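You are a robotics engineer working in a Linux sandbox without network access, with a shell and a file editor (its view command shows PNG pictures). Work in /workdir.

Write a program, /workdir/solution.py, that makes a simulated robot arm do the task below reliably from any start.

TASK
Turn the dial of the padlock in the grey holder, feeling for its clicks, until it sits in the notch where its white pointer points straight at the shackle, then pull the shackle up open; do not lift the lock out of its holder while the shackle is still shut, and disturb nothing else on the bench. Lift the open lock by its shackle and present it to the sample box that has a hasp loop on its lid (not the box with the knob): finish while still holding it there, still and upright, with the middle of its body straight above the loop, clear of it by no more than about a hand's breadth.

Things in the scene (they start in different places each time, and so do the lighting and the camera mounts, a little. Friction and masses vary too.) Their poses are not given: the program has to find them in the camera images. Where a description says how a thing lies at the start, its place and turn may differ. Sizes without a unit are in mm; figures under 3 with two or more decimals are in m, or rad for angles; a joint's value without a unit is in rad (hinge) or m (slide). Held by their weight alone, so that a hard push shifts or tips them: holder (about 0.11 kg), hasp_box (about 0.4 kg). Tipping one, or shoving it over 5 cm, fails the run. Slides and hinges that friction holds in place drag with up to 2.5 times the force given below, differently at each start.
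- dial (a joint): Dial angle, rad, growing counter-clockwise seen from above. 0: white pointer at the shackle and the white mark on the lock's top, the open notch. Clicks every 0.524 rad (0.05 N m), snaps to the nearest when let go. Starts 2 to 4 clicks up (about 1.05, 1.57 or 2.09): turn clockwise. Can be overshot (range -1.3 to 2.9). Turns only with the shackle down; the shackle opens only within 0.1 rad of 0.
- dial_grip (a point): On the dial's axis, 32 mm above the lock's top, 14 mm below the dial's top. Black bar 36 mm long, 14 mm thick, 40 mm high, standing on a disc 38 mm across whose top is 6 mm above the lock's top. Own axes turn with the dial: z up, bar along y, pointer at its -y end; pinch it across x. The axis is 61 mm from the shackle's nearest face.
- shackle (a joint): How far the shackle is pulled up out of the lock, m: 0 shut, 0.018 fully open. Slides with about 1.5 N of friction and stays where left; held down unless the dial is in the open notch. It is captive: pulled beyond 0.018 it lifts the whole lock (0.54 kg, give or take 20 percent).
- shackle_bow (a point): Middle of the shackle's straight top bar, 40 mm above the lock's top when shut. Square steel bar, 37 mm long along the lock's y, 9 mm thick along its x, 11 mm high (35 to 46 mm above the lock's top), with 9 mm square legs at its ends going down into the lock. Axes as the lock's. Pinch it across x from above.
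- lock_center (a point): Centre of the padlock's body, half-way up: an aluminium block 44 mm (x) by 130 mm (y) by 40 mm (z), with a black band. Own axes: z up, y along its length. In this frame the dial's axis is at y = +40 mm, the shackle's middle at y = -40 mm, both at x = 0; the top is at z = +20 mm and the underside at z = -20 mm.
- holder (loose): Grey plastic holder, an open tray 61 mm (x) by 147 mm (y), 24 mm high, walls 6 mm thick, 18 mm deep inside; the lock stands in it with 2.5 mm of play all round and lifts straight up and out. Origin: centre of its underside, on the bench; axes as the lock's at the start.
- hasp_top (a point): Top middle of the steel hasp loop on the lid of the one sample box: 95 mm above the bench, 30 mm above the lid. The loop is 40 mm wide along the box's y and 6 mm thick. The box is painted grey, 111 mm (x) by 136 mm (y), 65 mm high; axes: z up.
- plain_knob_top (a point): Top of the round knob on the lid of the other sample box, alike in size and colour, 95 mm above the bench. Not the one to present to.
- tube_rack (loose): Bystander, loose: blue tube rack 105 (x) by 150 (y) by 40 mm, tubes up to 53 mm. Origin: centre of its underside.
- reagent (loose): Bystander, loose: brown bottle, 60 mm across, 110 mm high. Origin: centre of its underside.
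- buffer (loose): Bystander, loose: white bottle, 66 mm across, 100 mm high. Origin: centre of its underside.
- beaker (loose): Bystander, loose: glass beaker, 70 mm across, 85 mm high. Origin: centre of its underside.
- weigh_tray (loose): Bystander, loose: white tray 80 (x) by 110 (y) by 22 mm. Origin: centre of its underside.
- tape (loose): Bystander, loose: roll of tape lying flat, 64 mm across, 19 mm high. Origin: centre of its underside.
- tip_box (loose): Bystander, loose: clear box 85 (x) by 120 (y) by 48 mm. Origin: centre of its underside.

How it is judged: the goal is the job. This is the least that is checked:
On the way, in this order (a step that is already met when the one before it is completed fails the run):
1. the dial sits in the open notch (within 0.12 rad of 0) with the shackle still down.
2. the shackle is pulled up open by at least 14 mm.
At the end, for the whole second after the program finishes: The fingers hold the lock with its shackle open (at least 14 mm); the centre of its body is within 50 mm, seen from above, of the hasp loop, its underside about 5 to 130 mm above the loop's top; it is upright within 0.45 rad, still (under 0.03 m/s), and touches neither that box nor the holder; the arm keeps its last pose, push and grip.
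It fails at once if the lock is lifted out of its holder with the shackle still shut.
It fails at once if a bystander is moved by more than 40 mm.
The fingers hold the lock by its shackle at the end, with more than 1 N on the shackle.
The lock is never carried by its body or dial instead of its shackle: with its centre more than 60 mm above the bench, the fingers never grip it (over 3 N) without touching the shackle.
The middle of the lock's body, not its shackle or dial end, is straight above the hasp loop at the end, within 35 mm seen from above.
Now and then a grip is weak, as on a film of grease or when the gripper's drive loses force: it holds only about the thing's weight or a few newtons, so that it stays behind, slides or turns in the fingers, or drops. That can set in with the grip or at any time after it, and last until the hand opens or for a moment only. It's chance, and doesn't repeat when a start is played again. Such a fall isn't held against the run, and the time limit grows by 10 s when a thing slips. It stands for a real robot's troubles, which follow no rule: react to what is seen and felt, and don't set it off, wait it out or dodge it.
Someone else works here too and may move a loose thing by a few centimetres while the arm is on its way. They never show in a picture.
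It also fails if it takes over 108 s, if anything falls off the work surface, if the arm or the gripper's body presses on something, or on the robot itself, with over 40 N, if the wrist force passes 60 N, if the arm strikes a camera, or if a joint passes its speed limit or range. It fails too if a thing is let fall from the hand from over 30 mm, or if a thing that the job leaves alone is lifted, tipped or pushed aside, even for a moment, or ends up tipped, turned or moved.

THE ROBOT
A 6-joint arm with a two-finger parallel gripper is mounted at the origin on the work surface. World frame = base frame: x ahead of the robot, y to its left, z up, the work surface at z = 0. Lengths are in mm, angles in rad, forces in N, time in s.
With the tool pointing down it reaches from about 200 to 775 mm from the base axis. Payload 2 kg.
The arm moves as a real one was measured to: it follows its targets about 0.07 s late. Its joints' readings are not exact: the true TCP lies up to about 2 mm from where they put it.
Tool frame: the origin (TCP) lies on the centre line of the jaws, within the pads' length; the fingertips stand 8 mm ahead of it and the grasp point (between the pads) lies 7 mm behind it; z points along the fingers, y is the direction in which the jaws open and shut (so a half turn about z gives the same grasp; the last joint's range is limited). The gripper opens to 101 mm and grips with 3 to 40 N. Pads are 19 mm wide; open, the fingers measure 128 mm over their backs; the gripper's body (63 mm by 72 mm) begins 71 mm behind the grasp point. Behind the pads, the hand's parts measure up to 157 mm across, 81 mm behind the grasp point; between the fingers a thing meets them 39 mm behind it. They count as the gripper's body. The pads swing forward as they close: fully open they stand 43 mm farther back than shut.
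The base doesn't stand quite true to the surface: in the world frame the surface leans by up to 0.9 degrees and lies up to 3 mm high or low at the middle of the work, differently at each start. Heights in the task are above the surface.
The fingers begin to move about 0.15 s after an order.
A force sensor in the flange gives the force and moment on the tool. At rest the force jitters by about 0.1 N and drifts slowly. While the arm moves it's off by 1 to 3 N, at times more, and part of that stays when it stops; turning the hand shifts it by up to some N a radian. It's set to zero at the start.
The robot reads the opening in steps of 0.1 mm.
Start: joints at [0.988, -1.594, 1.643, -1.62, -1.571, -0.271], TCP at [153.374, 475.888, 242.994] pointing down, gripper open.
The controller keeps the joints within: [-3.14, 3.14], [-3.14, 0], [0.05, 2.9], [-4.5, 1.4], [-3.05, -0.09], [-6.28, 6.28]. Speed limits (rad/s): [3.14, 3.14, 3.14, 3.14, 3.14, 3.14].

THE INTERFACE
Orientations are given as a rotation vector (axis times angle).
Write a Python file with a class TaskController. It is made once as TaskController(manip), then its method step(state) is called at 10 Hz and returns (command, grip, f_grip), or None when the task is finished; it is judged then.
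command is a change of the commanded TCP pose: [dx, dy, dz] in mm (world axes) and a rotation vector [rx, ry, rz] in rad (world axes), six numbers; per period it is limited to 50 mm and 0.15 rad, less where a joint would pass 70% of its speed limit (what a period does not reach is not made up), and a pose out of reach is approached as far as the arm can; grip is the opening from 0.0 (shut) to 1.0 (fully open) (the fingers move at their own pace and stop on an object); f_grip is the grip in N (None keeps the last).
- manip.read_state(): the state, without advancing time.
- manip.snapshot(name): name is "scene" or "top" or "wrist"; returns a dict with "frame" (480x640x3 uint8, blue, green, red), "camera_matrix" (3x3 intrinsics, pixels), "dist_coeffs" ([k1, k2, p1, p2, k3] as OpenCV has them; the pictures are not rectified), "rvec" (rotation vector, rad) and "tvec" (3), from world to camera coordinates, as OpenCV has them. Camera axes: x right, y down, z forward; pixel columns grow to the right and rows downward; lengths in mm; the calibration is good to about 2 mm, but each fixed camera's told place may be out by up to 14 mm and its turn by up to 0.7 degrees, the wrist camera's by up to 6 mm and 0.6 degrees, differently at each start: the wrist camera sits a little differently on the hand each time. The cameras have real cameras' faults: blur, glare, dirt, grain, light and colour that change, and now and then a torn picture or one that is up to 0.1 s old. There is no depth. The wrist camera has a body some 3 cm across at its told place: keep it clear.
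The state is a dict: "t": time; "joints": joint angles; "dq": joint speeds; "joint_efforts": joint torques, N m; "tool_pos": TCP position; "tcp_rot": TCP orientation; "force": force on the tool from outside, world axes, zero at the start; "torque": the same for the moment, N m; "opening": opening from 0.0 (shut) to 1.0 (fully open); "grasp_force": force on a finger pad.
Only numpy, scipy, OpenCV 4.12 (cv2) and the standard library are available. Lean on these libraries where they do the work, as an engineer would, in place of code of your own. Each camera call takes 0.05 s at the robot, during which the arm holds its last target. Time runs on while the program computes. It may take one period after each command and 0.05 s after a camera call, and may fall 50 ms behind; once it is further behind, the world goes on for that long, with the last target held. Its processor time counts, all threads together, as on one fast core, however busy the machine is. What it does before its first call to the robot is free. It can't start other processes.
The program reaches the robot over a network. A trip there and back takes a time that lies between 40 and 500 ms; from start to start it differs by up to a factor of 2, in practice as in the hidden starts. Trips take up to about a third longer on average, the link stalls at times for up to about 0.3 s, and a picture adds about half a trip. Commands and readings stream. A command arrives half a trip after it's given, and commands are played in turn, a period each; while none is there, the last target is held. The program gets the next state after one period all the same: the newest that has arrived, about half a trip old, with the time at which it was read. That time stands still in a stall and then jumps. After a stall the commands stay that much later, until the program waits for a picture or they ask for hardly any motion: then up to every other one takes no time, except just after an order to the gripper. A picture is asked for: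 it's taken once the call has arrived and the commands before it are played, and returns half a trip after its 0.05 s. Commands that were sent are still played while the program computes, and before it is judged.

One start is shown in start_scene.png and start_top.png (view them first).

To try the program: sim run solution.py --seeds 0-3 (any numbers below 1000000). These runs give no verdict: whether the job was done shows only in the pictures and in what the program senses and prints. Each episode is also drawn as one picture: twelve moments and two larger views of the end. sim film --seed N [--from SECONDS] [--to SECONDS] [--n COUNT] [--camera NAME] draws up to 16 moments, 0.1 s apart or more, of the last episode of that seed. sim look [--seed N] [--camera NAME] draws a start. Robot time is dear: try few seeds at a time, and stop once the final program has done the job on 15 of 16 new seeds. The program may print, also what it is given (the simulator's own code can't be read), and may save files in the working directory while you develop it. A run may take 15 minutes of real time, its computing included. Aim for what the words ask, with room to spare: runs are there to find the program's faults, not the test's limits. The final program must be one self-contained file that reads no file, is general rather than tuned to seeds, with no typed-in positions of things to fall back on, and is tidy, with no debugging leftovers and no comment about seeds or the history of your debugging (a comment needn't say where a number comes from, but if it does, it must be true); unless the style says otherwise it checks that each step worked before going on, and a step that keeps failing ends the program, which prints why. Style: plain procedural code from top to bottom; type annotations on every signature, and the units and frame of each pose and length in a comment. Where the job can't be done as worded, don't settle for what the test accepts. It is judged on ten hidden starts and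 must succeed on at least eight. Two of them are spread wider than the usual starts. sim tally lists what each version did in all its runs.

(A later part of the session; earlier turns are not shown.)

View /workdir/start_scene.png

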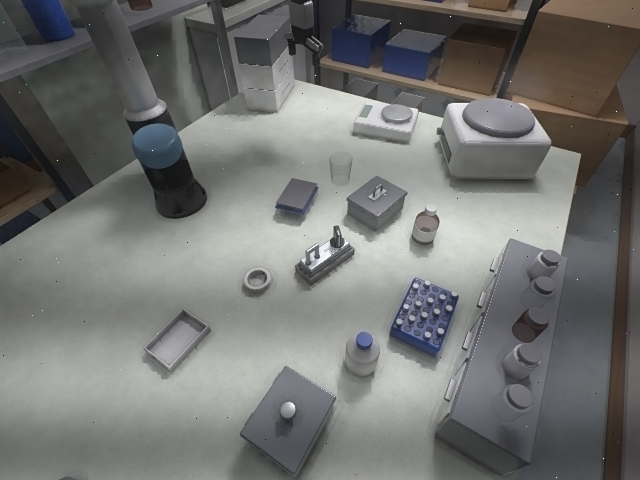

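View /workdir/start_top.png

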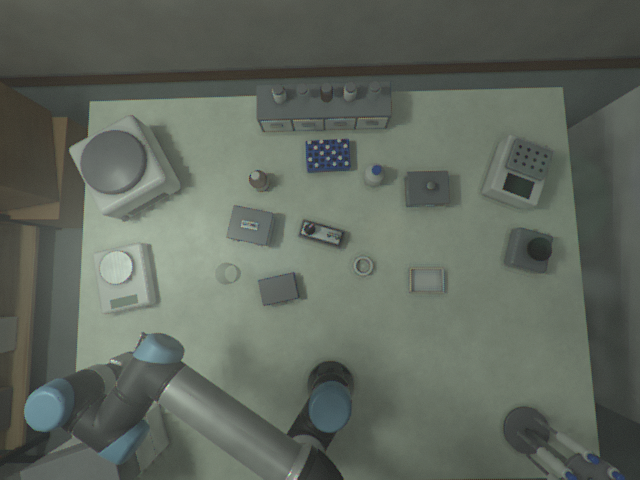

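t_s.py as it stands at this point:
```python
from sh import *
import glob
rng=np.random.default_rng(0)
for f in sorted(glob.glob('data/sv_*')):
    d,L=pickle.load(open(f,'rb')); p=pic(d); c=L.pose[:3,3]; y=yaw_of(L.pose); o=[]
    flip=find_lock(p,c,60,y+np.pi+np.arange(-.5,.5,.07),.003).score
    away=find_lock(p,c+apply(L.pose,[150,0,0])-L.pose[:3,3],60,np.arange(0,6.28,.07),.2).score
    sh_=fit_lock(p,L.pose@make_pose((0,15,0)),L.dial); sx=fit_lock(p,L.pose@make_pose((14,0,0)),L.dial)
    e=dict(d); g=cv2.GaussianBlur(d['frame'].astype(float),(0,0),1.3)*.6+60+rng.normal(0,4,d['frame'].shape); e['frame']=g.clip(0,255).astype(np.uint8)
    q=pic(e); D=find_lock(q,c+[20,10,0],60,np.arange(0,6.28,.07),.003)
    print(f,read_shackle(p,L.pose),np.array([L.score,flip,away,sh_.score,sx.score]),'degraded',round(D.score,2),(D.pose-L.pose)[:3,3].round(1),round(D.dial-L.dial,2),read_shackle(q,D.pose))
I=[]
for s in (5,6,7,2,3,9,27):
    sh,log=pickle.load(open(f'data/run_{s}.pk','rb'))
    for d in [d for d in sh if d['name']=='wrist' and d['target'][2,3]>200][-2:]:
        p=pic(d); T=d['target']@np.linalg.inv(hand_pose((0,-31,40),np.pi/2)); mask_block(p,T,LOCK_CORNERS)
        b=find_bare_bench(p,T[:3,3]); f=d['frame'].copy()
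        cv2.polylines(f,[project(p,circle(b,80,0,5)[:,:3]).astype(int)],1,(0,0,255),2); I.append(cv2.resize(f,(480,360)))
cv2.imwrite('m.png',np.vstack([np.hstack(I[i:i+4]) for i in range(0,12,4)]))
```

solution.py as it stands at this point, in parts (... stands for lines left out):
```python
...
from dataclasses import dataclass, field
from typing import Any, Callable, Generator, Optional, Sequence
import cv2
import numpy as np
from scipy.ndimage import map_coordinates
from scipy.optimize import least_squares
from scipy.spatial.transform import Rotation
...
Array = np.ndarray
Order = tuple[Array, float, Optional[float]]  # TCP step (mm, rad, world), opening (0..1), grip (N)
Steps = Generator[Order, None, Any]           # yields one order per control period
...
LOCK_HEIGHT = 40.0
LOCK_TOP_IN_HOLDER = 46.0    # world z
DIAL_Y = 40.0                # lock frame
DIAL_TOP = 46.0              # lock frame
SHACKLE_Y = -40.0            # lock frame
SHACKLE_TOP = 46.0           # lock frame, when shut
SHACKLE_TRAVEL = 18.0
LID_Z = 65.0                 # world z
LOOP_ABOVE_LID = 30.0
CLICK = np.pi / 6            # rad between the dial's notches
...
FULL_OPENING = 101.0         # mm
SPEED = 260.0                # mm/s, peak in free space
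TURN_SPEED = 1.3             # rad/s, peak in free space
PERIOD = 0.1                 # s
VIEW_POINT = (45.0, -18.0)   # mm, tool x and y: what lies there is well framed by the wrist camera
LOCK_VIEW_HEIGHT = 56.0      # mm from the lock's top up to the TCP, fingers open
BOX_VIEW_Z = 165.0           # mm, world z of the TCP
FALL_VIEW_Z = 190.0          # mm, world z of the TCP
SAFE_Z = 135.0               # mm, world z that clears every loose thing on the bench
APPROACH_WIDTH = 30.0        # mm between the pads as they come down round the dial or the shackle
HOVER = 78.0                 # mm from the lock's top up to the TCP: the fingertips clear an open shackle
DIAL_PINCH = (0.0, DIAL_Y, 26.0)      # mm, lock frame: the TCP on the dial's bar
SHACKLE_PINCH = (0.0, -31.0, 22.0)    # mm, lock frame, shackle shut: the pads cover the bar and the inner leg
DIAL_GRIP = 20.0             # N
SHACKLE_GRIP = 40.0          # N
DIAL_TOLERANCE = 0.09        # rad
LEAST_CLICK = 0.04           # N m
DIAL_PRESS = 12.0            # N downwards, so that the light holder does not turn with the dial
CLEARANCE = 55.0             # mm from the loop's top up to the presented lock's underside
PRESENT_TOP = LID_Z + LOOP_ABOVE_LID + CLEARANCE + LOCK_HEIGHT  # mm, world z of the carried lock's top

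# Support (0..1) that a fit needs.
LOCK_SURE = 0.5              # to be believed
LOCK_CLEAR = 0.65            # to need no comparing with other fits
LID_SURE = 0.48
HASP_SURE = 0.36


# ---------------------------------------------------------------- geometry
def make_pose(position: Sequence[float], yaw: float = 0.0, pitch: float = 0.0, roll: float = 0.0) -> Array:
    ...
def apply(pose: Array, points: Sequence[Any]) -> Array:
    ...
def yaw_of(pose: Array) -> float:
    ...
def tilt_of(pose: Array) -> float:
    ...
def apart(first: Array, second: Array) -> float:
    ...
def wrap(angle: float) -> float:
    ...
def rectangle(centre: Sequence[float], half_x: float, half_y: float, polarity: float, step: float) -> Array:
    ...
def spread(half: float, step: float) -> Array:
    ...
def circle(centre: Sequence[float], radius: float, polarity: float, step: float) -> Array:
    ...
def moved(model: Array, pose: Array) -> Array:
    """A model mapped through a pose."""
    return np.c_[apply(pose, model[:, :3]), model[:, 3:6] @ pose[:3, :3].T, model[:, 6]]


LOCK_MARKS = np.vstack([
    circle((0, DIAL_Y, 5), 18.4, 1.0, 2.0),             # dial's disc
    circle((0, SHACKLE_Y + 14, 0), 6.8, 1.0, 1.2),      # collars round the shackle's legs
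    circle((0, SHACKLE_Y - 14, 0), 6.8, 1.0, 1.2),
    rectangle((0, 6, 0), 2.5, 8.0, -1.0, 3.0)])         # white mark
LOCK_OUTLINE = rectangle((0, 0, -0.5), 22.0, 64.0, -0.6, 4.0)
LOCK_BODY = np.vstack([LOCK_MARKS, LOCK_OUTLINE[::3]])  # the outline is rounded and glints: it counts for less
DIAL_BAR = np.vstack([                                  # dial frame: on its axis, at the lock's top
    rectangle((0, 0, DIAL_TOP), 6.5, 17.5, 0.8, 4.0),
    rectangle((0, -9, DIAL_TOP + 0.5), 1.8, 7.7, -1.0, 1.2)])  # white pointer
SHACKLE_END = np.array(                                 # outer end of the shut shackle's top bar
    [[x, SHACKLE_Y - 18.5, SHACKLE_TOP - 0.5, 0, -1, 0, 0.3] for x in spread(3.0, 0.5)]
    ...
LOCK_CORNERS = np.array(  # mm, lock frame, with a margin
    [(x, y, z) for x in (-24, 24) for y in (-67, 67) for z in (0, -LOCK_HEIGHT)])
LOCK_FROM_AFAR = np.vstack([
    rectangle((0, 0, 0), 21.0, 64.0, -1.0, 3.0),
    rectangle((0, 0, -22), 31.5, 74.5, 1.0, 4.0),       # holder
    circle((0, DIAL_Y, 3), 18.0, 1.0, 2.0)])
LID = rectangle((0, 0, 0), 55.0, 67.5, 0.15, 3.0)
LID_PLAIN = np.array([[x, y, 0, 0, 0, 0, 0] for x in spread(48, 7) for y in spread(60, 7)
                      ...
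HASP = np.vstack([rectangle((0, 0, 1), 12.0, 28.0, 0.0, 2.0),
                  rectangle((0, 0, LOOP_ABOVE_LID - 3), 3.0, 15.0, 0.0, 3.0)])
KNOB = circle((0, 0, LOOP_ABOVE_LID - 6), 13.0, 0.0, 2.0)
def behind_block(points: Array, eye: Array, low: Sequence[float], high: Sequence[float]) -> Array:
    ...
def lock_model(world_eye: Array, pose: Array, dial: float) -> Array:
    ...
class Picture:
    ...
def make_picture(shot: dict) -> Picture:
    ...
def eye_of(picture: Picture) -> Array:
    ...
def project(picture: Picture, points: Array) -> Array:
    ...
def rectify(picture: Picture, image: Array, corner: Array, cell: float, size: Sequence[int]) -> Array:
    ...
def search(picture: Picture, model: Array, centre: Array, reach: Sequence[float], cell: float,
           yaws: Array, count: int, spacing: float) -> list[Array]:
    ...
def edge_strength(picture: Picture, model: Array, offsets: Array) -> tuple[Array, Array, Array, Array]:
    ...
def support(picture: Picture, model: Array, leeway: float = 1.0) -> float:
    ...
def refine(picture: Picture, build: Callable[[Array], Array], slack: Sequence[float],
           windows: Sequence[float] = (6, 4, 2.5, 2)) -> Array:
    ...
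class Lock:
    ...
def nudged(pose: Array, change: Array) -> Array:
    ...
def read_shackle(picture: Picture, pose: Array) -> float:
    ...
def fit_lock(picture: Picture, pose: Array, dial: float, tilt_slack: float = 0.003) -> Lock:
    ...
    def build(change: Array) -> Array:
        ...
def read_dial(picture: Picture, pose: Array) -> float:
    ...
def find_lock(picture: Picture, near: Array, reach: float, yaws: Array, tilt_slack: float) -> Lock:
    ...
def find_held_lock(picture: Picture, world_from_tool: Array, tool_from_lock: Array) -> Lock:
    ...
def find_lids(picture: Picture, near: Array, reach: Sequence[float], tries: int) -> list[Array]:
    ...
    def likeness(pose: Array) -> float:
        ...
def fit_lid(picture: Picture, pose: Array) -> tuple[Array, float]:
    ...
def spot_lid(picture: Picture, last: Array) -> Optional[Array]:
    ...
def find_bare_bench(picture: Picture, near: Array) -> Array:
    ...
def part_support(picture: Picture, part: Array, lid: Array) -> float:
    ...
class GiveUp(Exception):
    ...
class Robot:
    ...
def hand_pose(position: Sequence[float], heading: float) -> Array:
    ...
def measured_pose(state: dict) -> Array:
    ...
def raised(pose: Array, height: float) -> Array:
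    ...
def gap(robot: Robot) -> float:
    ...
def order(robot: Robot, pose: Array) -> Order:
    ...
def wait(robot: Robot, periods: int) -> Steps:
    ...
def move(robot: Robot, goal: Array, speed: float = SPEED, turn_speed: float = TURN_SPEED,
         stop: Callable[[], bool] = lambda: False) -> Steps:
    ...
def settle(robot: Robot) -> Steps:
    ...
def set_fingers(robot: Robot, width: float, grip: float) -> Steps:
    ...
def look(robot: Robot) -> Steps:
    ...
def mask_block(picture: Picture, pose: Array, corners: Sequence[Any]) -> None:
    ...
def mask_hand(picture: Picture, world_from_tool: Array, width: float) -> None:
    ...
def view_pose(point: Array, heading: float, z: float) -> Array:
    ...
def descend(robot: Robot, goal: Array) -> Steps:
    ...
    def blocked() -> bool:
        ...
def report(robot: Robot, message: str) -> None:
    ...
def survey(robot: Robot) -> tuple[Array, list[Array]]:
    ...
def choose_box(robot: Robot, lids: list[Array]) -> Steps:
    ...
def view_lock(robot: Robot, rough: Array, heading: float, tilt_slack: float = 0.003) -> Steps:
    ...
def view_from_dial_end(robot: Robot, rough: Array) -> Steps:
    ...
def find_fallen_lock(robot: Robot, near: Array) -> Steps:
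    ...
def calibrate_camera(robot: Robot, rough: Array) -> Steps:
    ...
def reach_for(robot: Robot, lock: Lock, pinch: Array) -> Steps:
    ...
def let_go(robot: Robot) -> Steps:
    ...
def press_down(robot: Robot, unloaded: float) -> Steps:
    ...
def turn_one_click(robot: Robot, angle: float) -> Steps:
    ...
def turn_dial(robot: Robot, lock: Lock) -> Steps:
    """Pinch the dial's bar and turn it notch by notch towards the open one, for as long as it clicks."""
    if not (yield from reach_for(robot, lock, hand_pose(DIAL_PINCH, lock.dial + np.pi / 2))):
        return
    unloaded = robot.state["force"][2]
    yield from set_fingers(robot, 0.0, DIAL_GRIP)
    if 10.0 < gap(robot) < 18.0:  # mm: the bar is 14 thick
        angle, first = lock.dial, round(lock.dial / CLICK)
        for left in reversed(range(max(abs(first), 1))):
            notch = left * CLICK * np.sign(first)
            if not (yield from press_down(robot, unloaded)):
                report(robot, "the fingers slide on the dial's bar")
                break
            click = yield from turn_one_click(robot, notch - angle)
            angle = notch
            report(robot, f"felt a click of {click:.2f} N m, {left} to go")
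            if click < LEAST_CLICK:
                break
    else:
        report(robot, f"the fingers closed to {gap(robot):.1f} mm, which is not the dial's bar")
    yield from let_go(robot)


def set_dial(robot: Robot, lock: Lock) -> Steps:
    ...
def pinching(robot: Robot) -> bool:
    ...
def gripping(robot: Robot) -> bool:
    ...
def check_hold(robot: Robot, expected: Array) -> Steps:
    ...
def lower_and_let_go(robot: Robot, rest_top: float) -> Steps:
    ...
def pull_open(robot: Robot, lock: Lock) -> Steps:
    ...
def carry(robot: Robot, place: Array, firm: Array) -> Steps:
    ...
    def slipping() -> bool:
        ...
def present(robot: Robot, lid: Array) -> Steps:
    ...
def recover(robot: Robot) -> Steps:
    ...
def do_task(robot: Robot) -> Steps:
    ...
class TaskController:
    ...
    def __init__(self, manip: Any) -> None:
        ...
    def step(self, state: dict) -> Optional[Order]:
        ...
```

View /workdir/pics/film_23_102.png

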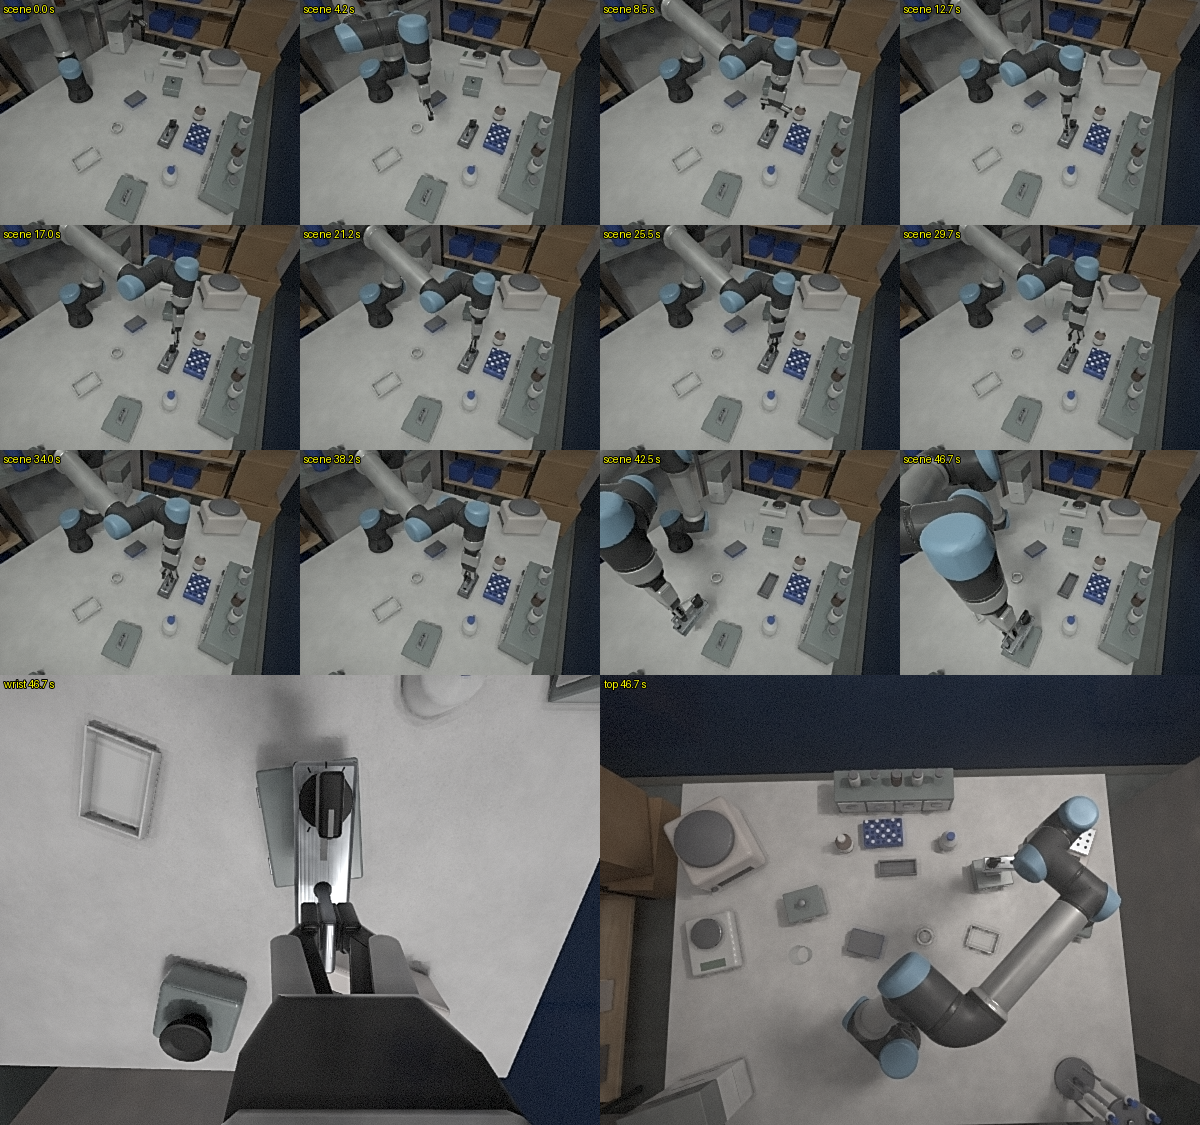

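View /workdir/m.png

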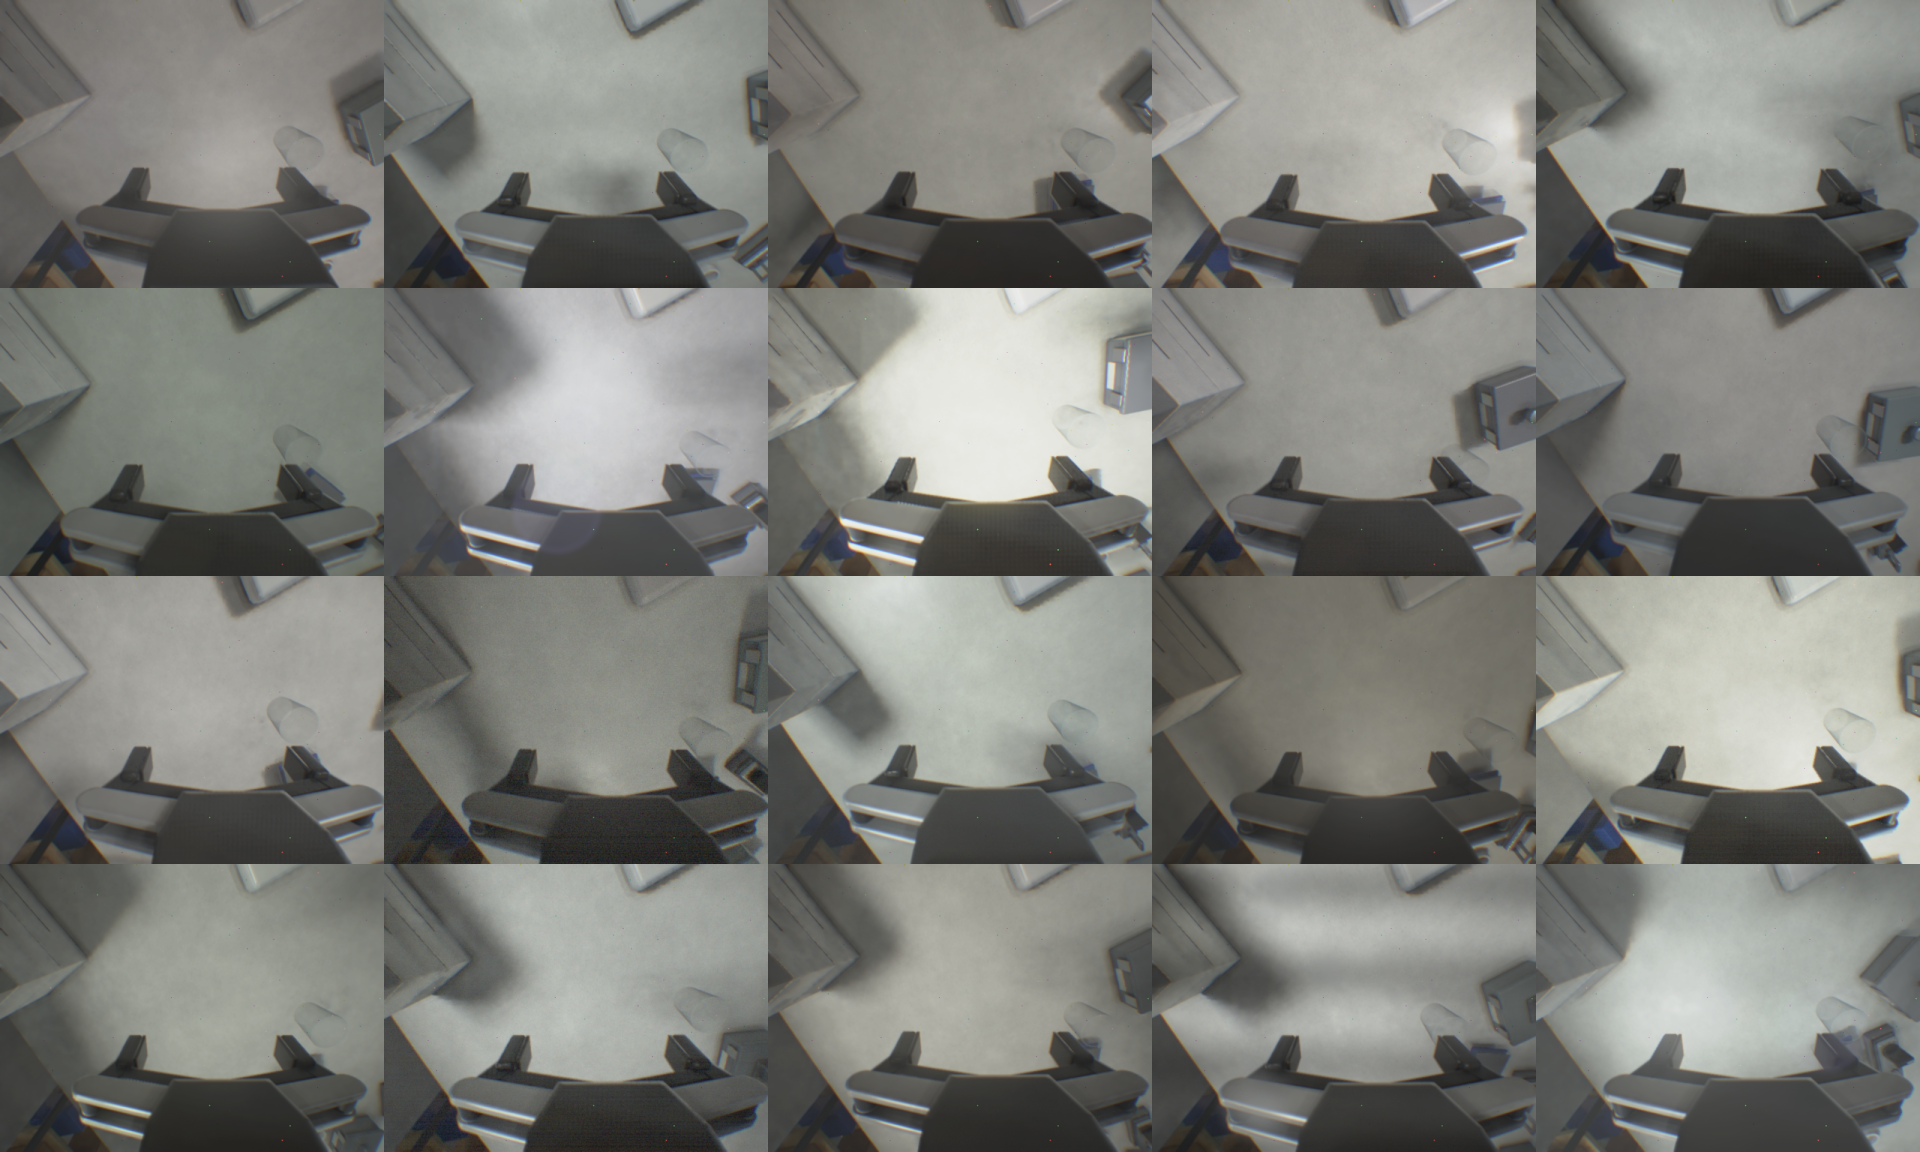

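```bash
cd /workdir; python3 - <<'E'
s=open('solution.py').read()
def rep(a,b):
    global s
    assert a in s,a
    s=s.replace(a,b)
rep("rectangle((0, 6, 0), 2.5, 8.0, -1.0, 3.0)])         # white mark","rectangle((0, 6, 0), 2.5, 8.0, -0.4, 3.0)])         # white mark; the metal round it may shine brighter")
rep("LOCK_SURE = 0.5 ","LOCK_SURE = 0.48")
rep("""            click = yield from turn_one_click(robot, notch - angle)
            angle = notch
""","""            turn, angle = notch - angle, notch
            click = yield from turn_one_click(robot, turn)
""")
rep("            if click < LEAST_CLICK:\n","            if click < LEAST_CLICK and abs(turn) > 0.75 * CLICK:  # from between two notches the click is slight\n")
open('solution.py','w').write(s)
E
sed -i 's/^I=\[\]/raise SystemExit/' t_s.py; python3 t_s.py | cut -c1-110; for s in 46 51 57 200; do sim run solution.py --seeds $s | grep -v '^1 run'; done
```

```text
data/sv_27_12.pk 0.0 [0.765 0.376 0.216 0.279 0.239] degraded 0.59 [-0.2  0.  -0.4] -0.02 1.0
data/sv_27_23.pk 1.0 [0.773 0.288 0.22  0.287 0.391] degraded 0.59 [-0.1 -0.  -0.3] 0.0 0.0
data/sv_2_13.pk 2.0 [0.691 0.374 0.294 0.227 0.234] degraded 0.5 [-0.   0.2  0.9] -0.02 0.0
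data/sv_2_30.pk 0.0 [0.691 0.302 0.299 0.253 0.345] degraded 0.48 [0.  0.1 0. ] -0.0 0.0
data/sv_3_15.pk 0.0 [0.802 0.399 0.285 0.236 0.252] degraded 0.62 [-0.1 -0.1 -0.3] 0.02 1.0
data/sv_3_36.pk 1.0 [0.786 0.333 0.259 0.273 0.294] degraded 0.55 [-0.1  0.1  0.2] -0.01 2.0
data/sv_5_11.pk 0.0 [0.778 0.434 0.365 0.272 0.243] degraded 0.57 [-0.   0.  -0.1] -0.01 0.0
data/sv_5_23.pk 0.0 [0.789 0.361 0.362 0.29  0.402] degraded 0.58 [ 0.1  0.1 -0.6] -0.01 1.0
data/sv_5_33.pk 17.0 [0.775 0.327 0.329 0.252 0.377] degraded 0.56 [-0.1  0.  -0.1] -0.0 18.0
data/sv_6_12.pk 0.0 [0.748 0.432 0.277 0.317 0.167] degraded 0.57 [-0.   0.1  0.7] -0.0 0.0
data/sv_6_28.pk 1.0 [0.736 0.42  0.25  0.355 0.35 ] degraded 0.56 [ 0. -0.  0.] 0.01 1.0
data/sv_6_50.pk 8.0 [0.649 0.299 0.29  0.337 0.31 ] degraded 0.49 [0.1 0.1 0.3] 0.0 9.0
data/sv_7_11.pk 0.0 [0.774 0.351 0.244 0.287 0.144] degraded 0.57 [-0.  -0.  -0.6] 0.0 0.0
data/sv_7_27.pk 0.0 [0.793 0.321 0.276 0.295 0.333] degraded 0.6 [-0.1  0.  -0.4] 0.01 0.0
data/sv_7_42.pk 2.0 [0.729 0.257 0.224 0.323 0.313] degraded 0.55 [-0.   0.1 -0.3] 0.01 3.0
data/sv_9_14.pk 0.0 [0.711 0.372 0.312 0.251 0.242] degraded 0.52 [-0.2  0.1 -0.8] -0.01 1.0
data/sv_9_26.pk 0.0 [0.715 0.272 0.366 0.252 0.35 ] degraded 0.53 [ 0.  -0.   0.5] -0.0 0.0
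seed 46: ran (40.9 s, 0.71 s of it while the program computed)
  peaks (forces smoothed over 0.04 s; joint_speed as a share of its limit): {'wrist_N': 12.65, 'joint_speed': 0.56}
  printed:
      5.2 s  lid at [ 517. -342.]: match 0.77, hasp 0.60, knob 0.38
      8.0 s  lock at [477. -20.  45.], yaw 0.29, dial 1.61, shackle 0 mm: match 0.77
     10.3 s  lock at [480. -15.  45.], yaw 0.28, dial 1.60, shackle 0 mm: match 0.77
     12.5 s  lock at [475. -13.  44.], yaw 0.29, dial 1.57, shackle 0 mm: match 0.79
     12.5 s  wrist camera is off by [-3.4  1.3 -1. ] mm, misfit 0.4 mm
     20.7 s  felt a click of 0.14 N m, 2 to go
     22.2 s  felt a click of 0.15 N m, 1 to go
     24.0 s  felt a click of 0.15 N m, 0 to go
     26.4 s  lock at [477. -17.  45.], yaw 0.28, dial 0.01, shackle 0 mm: match 0.80
     32.4 s  lock in hand, 0.5 mm and 0.00 rad from where it should be, grip 34 N: match 0.82
     33.6 s  lock in hand, 1.2 mm and 0.01 rad from where it should be, grip 36 N: match 0.80
     33.6 s  the shackle is open and carries the lock
     37.4 s  lock in hand, 0.4 mm and 0.00 rad from where it should be, grip 36 N: match 0.80
     38.9 s  lock in hand, 0.4 mm and 0.00 rad from where it should be, grip 36 N: match 0.75
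     38.9 s  lid at [ 515. -345.], 1 mm off the lock's middle
     39.4 s  done: the open lock is held above the hasp loop
seed 46 drawn, picture: /workdir/pics/film_24_46.png
seed 51: ran (39.86 s, 0.72 s of it while the program computed)
  peaks (forces smoothed over 0.04 s; joint_speed as a share of its limit): {'wrist_N': 12.06, 'joint_speed': 0.43}
  printed:
      3.8 s  lid at [604. 220.]: match 0.70, hasp 0.63, knob 0.35
      7.1 s  lock at [468. -15.  40.], yaw 0.11, dial 1.62, shackle 0 mm: match 0.66
      9.5 s  lock at [466. -12.  40.], yaw 0.11, dial 1.59, shackle 0 mm: match 0.74
     11.8 s  lock at [463. -14.  39.], yaw 0.11, dial 1.57, shackle 0 mm: match 0.70
     11.8 s  wrist camera is off by [-0.3  2.6 -6.3] mm, misfit 0.2 mm
     20.0 s  felt a click of 0.12 N m, 2 to go
     21.5 s  felt a click of 0.11 N m, 1 to go
     23.0 s  felt a click of 0.11 N m, 0 to go
     25.2 s  lock at [466. -15.  45.], yaw 0.10, dial -0.00, shackle 0 mm: match 0.73
     31.2 s  lock in hand, 0.9 mm and 0.01 rad from where it should be, grip 34 N: match 0.75
     32.6 s  lock in hand, 0.6 mm and 0.01 rad from where it should be, grip 35 N: match 0.74
     32.6 s  the shackle is open and carries the lock
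     36.0 s  lock in hand, 0.9 mm and 0.01 rad from where it should be, grip 35 N: match 0.76
     37.6 s  lock in hand, 1.5 mm and 0.01 rad from where it should be, grip 35 N: match 0.74
     37.6 s  lid at [607. 219.], 1 mm off the lock's middle
     38.3 s  done: the open lock is held above the hasp loop
seed 51 drawn, picture: /workdir/pics/film_25_51.png
seed 57: ran (37.27 s, 0.91 s of it while the program computed)
  peaks (forces smoothed over 0.04 s; joint_speed as a share of its limit): {'wrist_N': 11.67, 'joint_speed': 0.42}
  printed:
      3.2 s  lid at [467. 316.]: match 0.67, hasp 0.55, knob 0.31
      6.5 s  lock at [491.  17.  47.], yaw -0.30, dial 1.08, shackle 0 mm: match 0.75
      8.8 s  lock at [493.  20.  48.], yaw -0.31, dial 1.06, shackle 0 mm: match 0.76
     11.2 s  lock at [490.  22.  48.], yaw -0.31, dial 1.05, shackle 0 mm: match 0.78
     11.2 s  wrist camera is off by [-2.4  0.5  1.9] mm, misfit 0.2 mm
     18.4 s  felt a click of 0.12 N m, 1 to go
     20.1 s  felt a click of 0.11 N m, 0 to go
     22.2 s  lock at [491.  20.  46.], yaw -0.32, dial -0.00, shackle 1 mm: match 0.78
     28.3 s  lock in hand, 1.2 mm and 0.00 rad from where it should be, grip 34 N: match 0.81
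     29.7 s  lock in hand, 1.2 mm and 0.01 rad from where it should be, grip 36 N: match 0.80
     29.7 s  the shackle is open and carries the lock
     33.6 s  lock in hand, 1.0 mm and 0.01 rad from where it should be, grip 36 N: match 0.80
     35.2 s  lock in hand, 0.9 mm and 0.00 rad from where it should be, grip 36 N: match 0.80
     35.2 s  lid at [468. 314.], 1 mm off the lock's middle
     35.8 s  done: the open lock is held above the hasp loop
seed 57 drawn, picture: /workdir/pics/film_26_57.png
seed 200: ran (39.44 s, 0.51 s of it while the program computed)
  peaks (forces smoothed over 0.04 s; joint_speed as a share of its limit): {'wrist_N': 11.13, 'joint_speed': 0.51}
  printed:
      5.0 s  lid at [ 581. -281.]: match 0.76, hasp 0.70, knob 0.33
      8.0 s  lock at [622.  -2.  46.], yaw -0.42, dial 1.08, shackle 0 mm: match 0.78
     10.4 s  lock at [620.   0.  46.], yaw -0.42, dial 1.04, shackle 0 mm: match 0.73
     12.8 s  lock at [617.  -2.  46.], yaw -0.43, dial 1.05, shackle 0 mm: match 0.75
     12.8 s  wrist camera is off by [ 0.1  2.6 -0.1] mm, misfit 0.2 mm
     20.6 s  felt a click of 0.10 N m, 1 to go
     22.4 s  felt a click of 0.12 N m, 0 to go
     24.7 s  lock at [619.  -2.  46.], yaw -0.43, dial -0.00, shackle 0 mm: match 0.75
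     30.8 s  lock in hand, 0.3 mm and 0.00 rad from where it should be, grip 34 N: match 0.79
     32.2 s  lock in hand, 0.8 mm and 0.01 rad from where it should be, grip 35 N: match 0.79
     32.2 s  the shackle is open and carries the lock
     35.6 s  lock in hand, 0.6 mm and 0.00 rad from where it should be, grip 35 N: match 0.77
     37.3 s  lock in hand, 0.7 mm and 0.00 rad from where it should be, grip 35 N: match 0.76
     37.3 s  lid at [ 583. -283.], 1 mm off the lock's middle
     37.9 s  done: the open lock is held above the hasp loop
seed 200 drawn, picture: /workdir/pics/film_27_200.png
```

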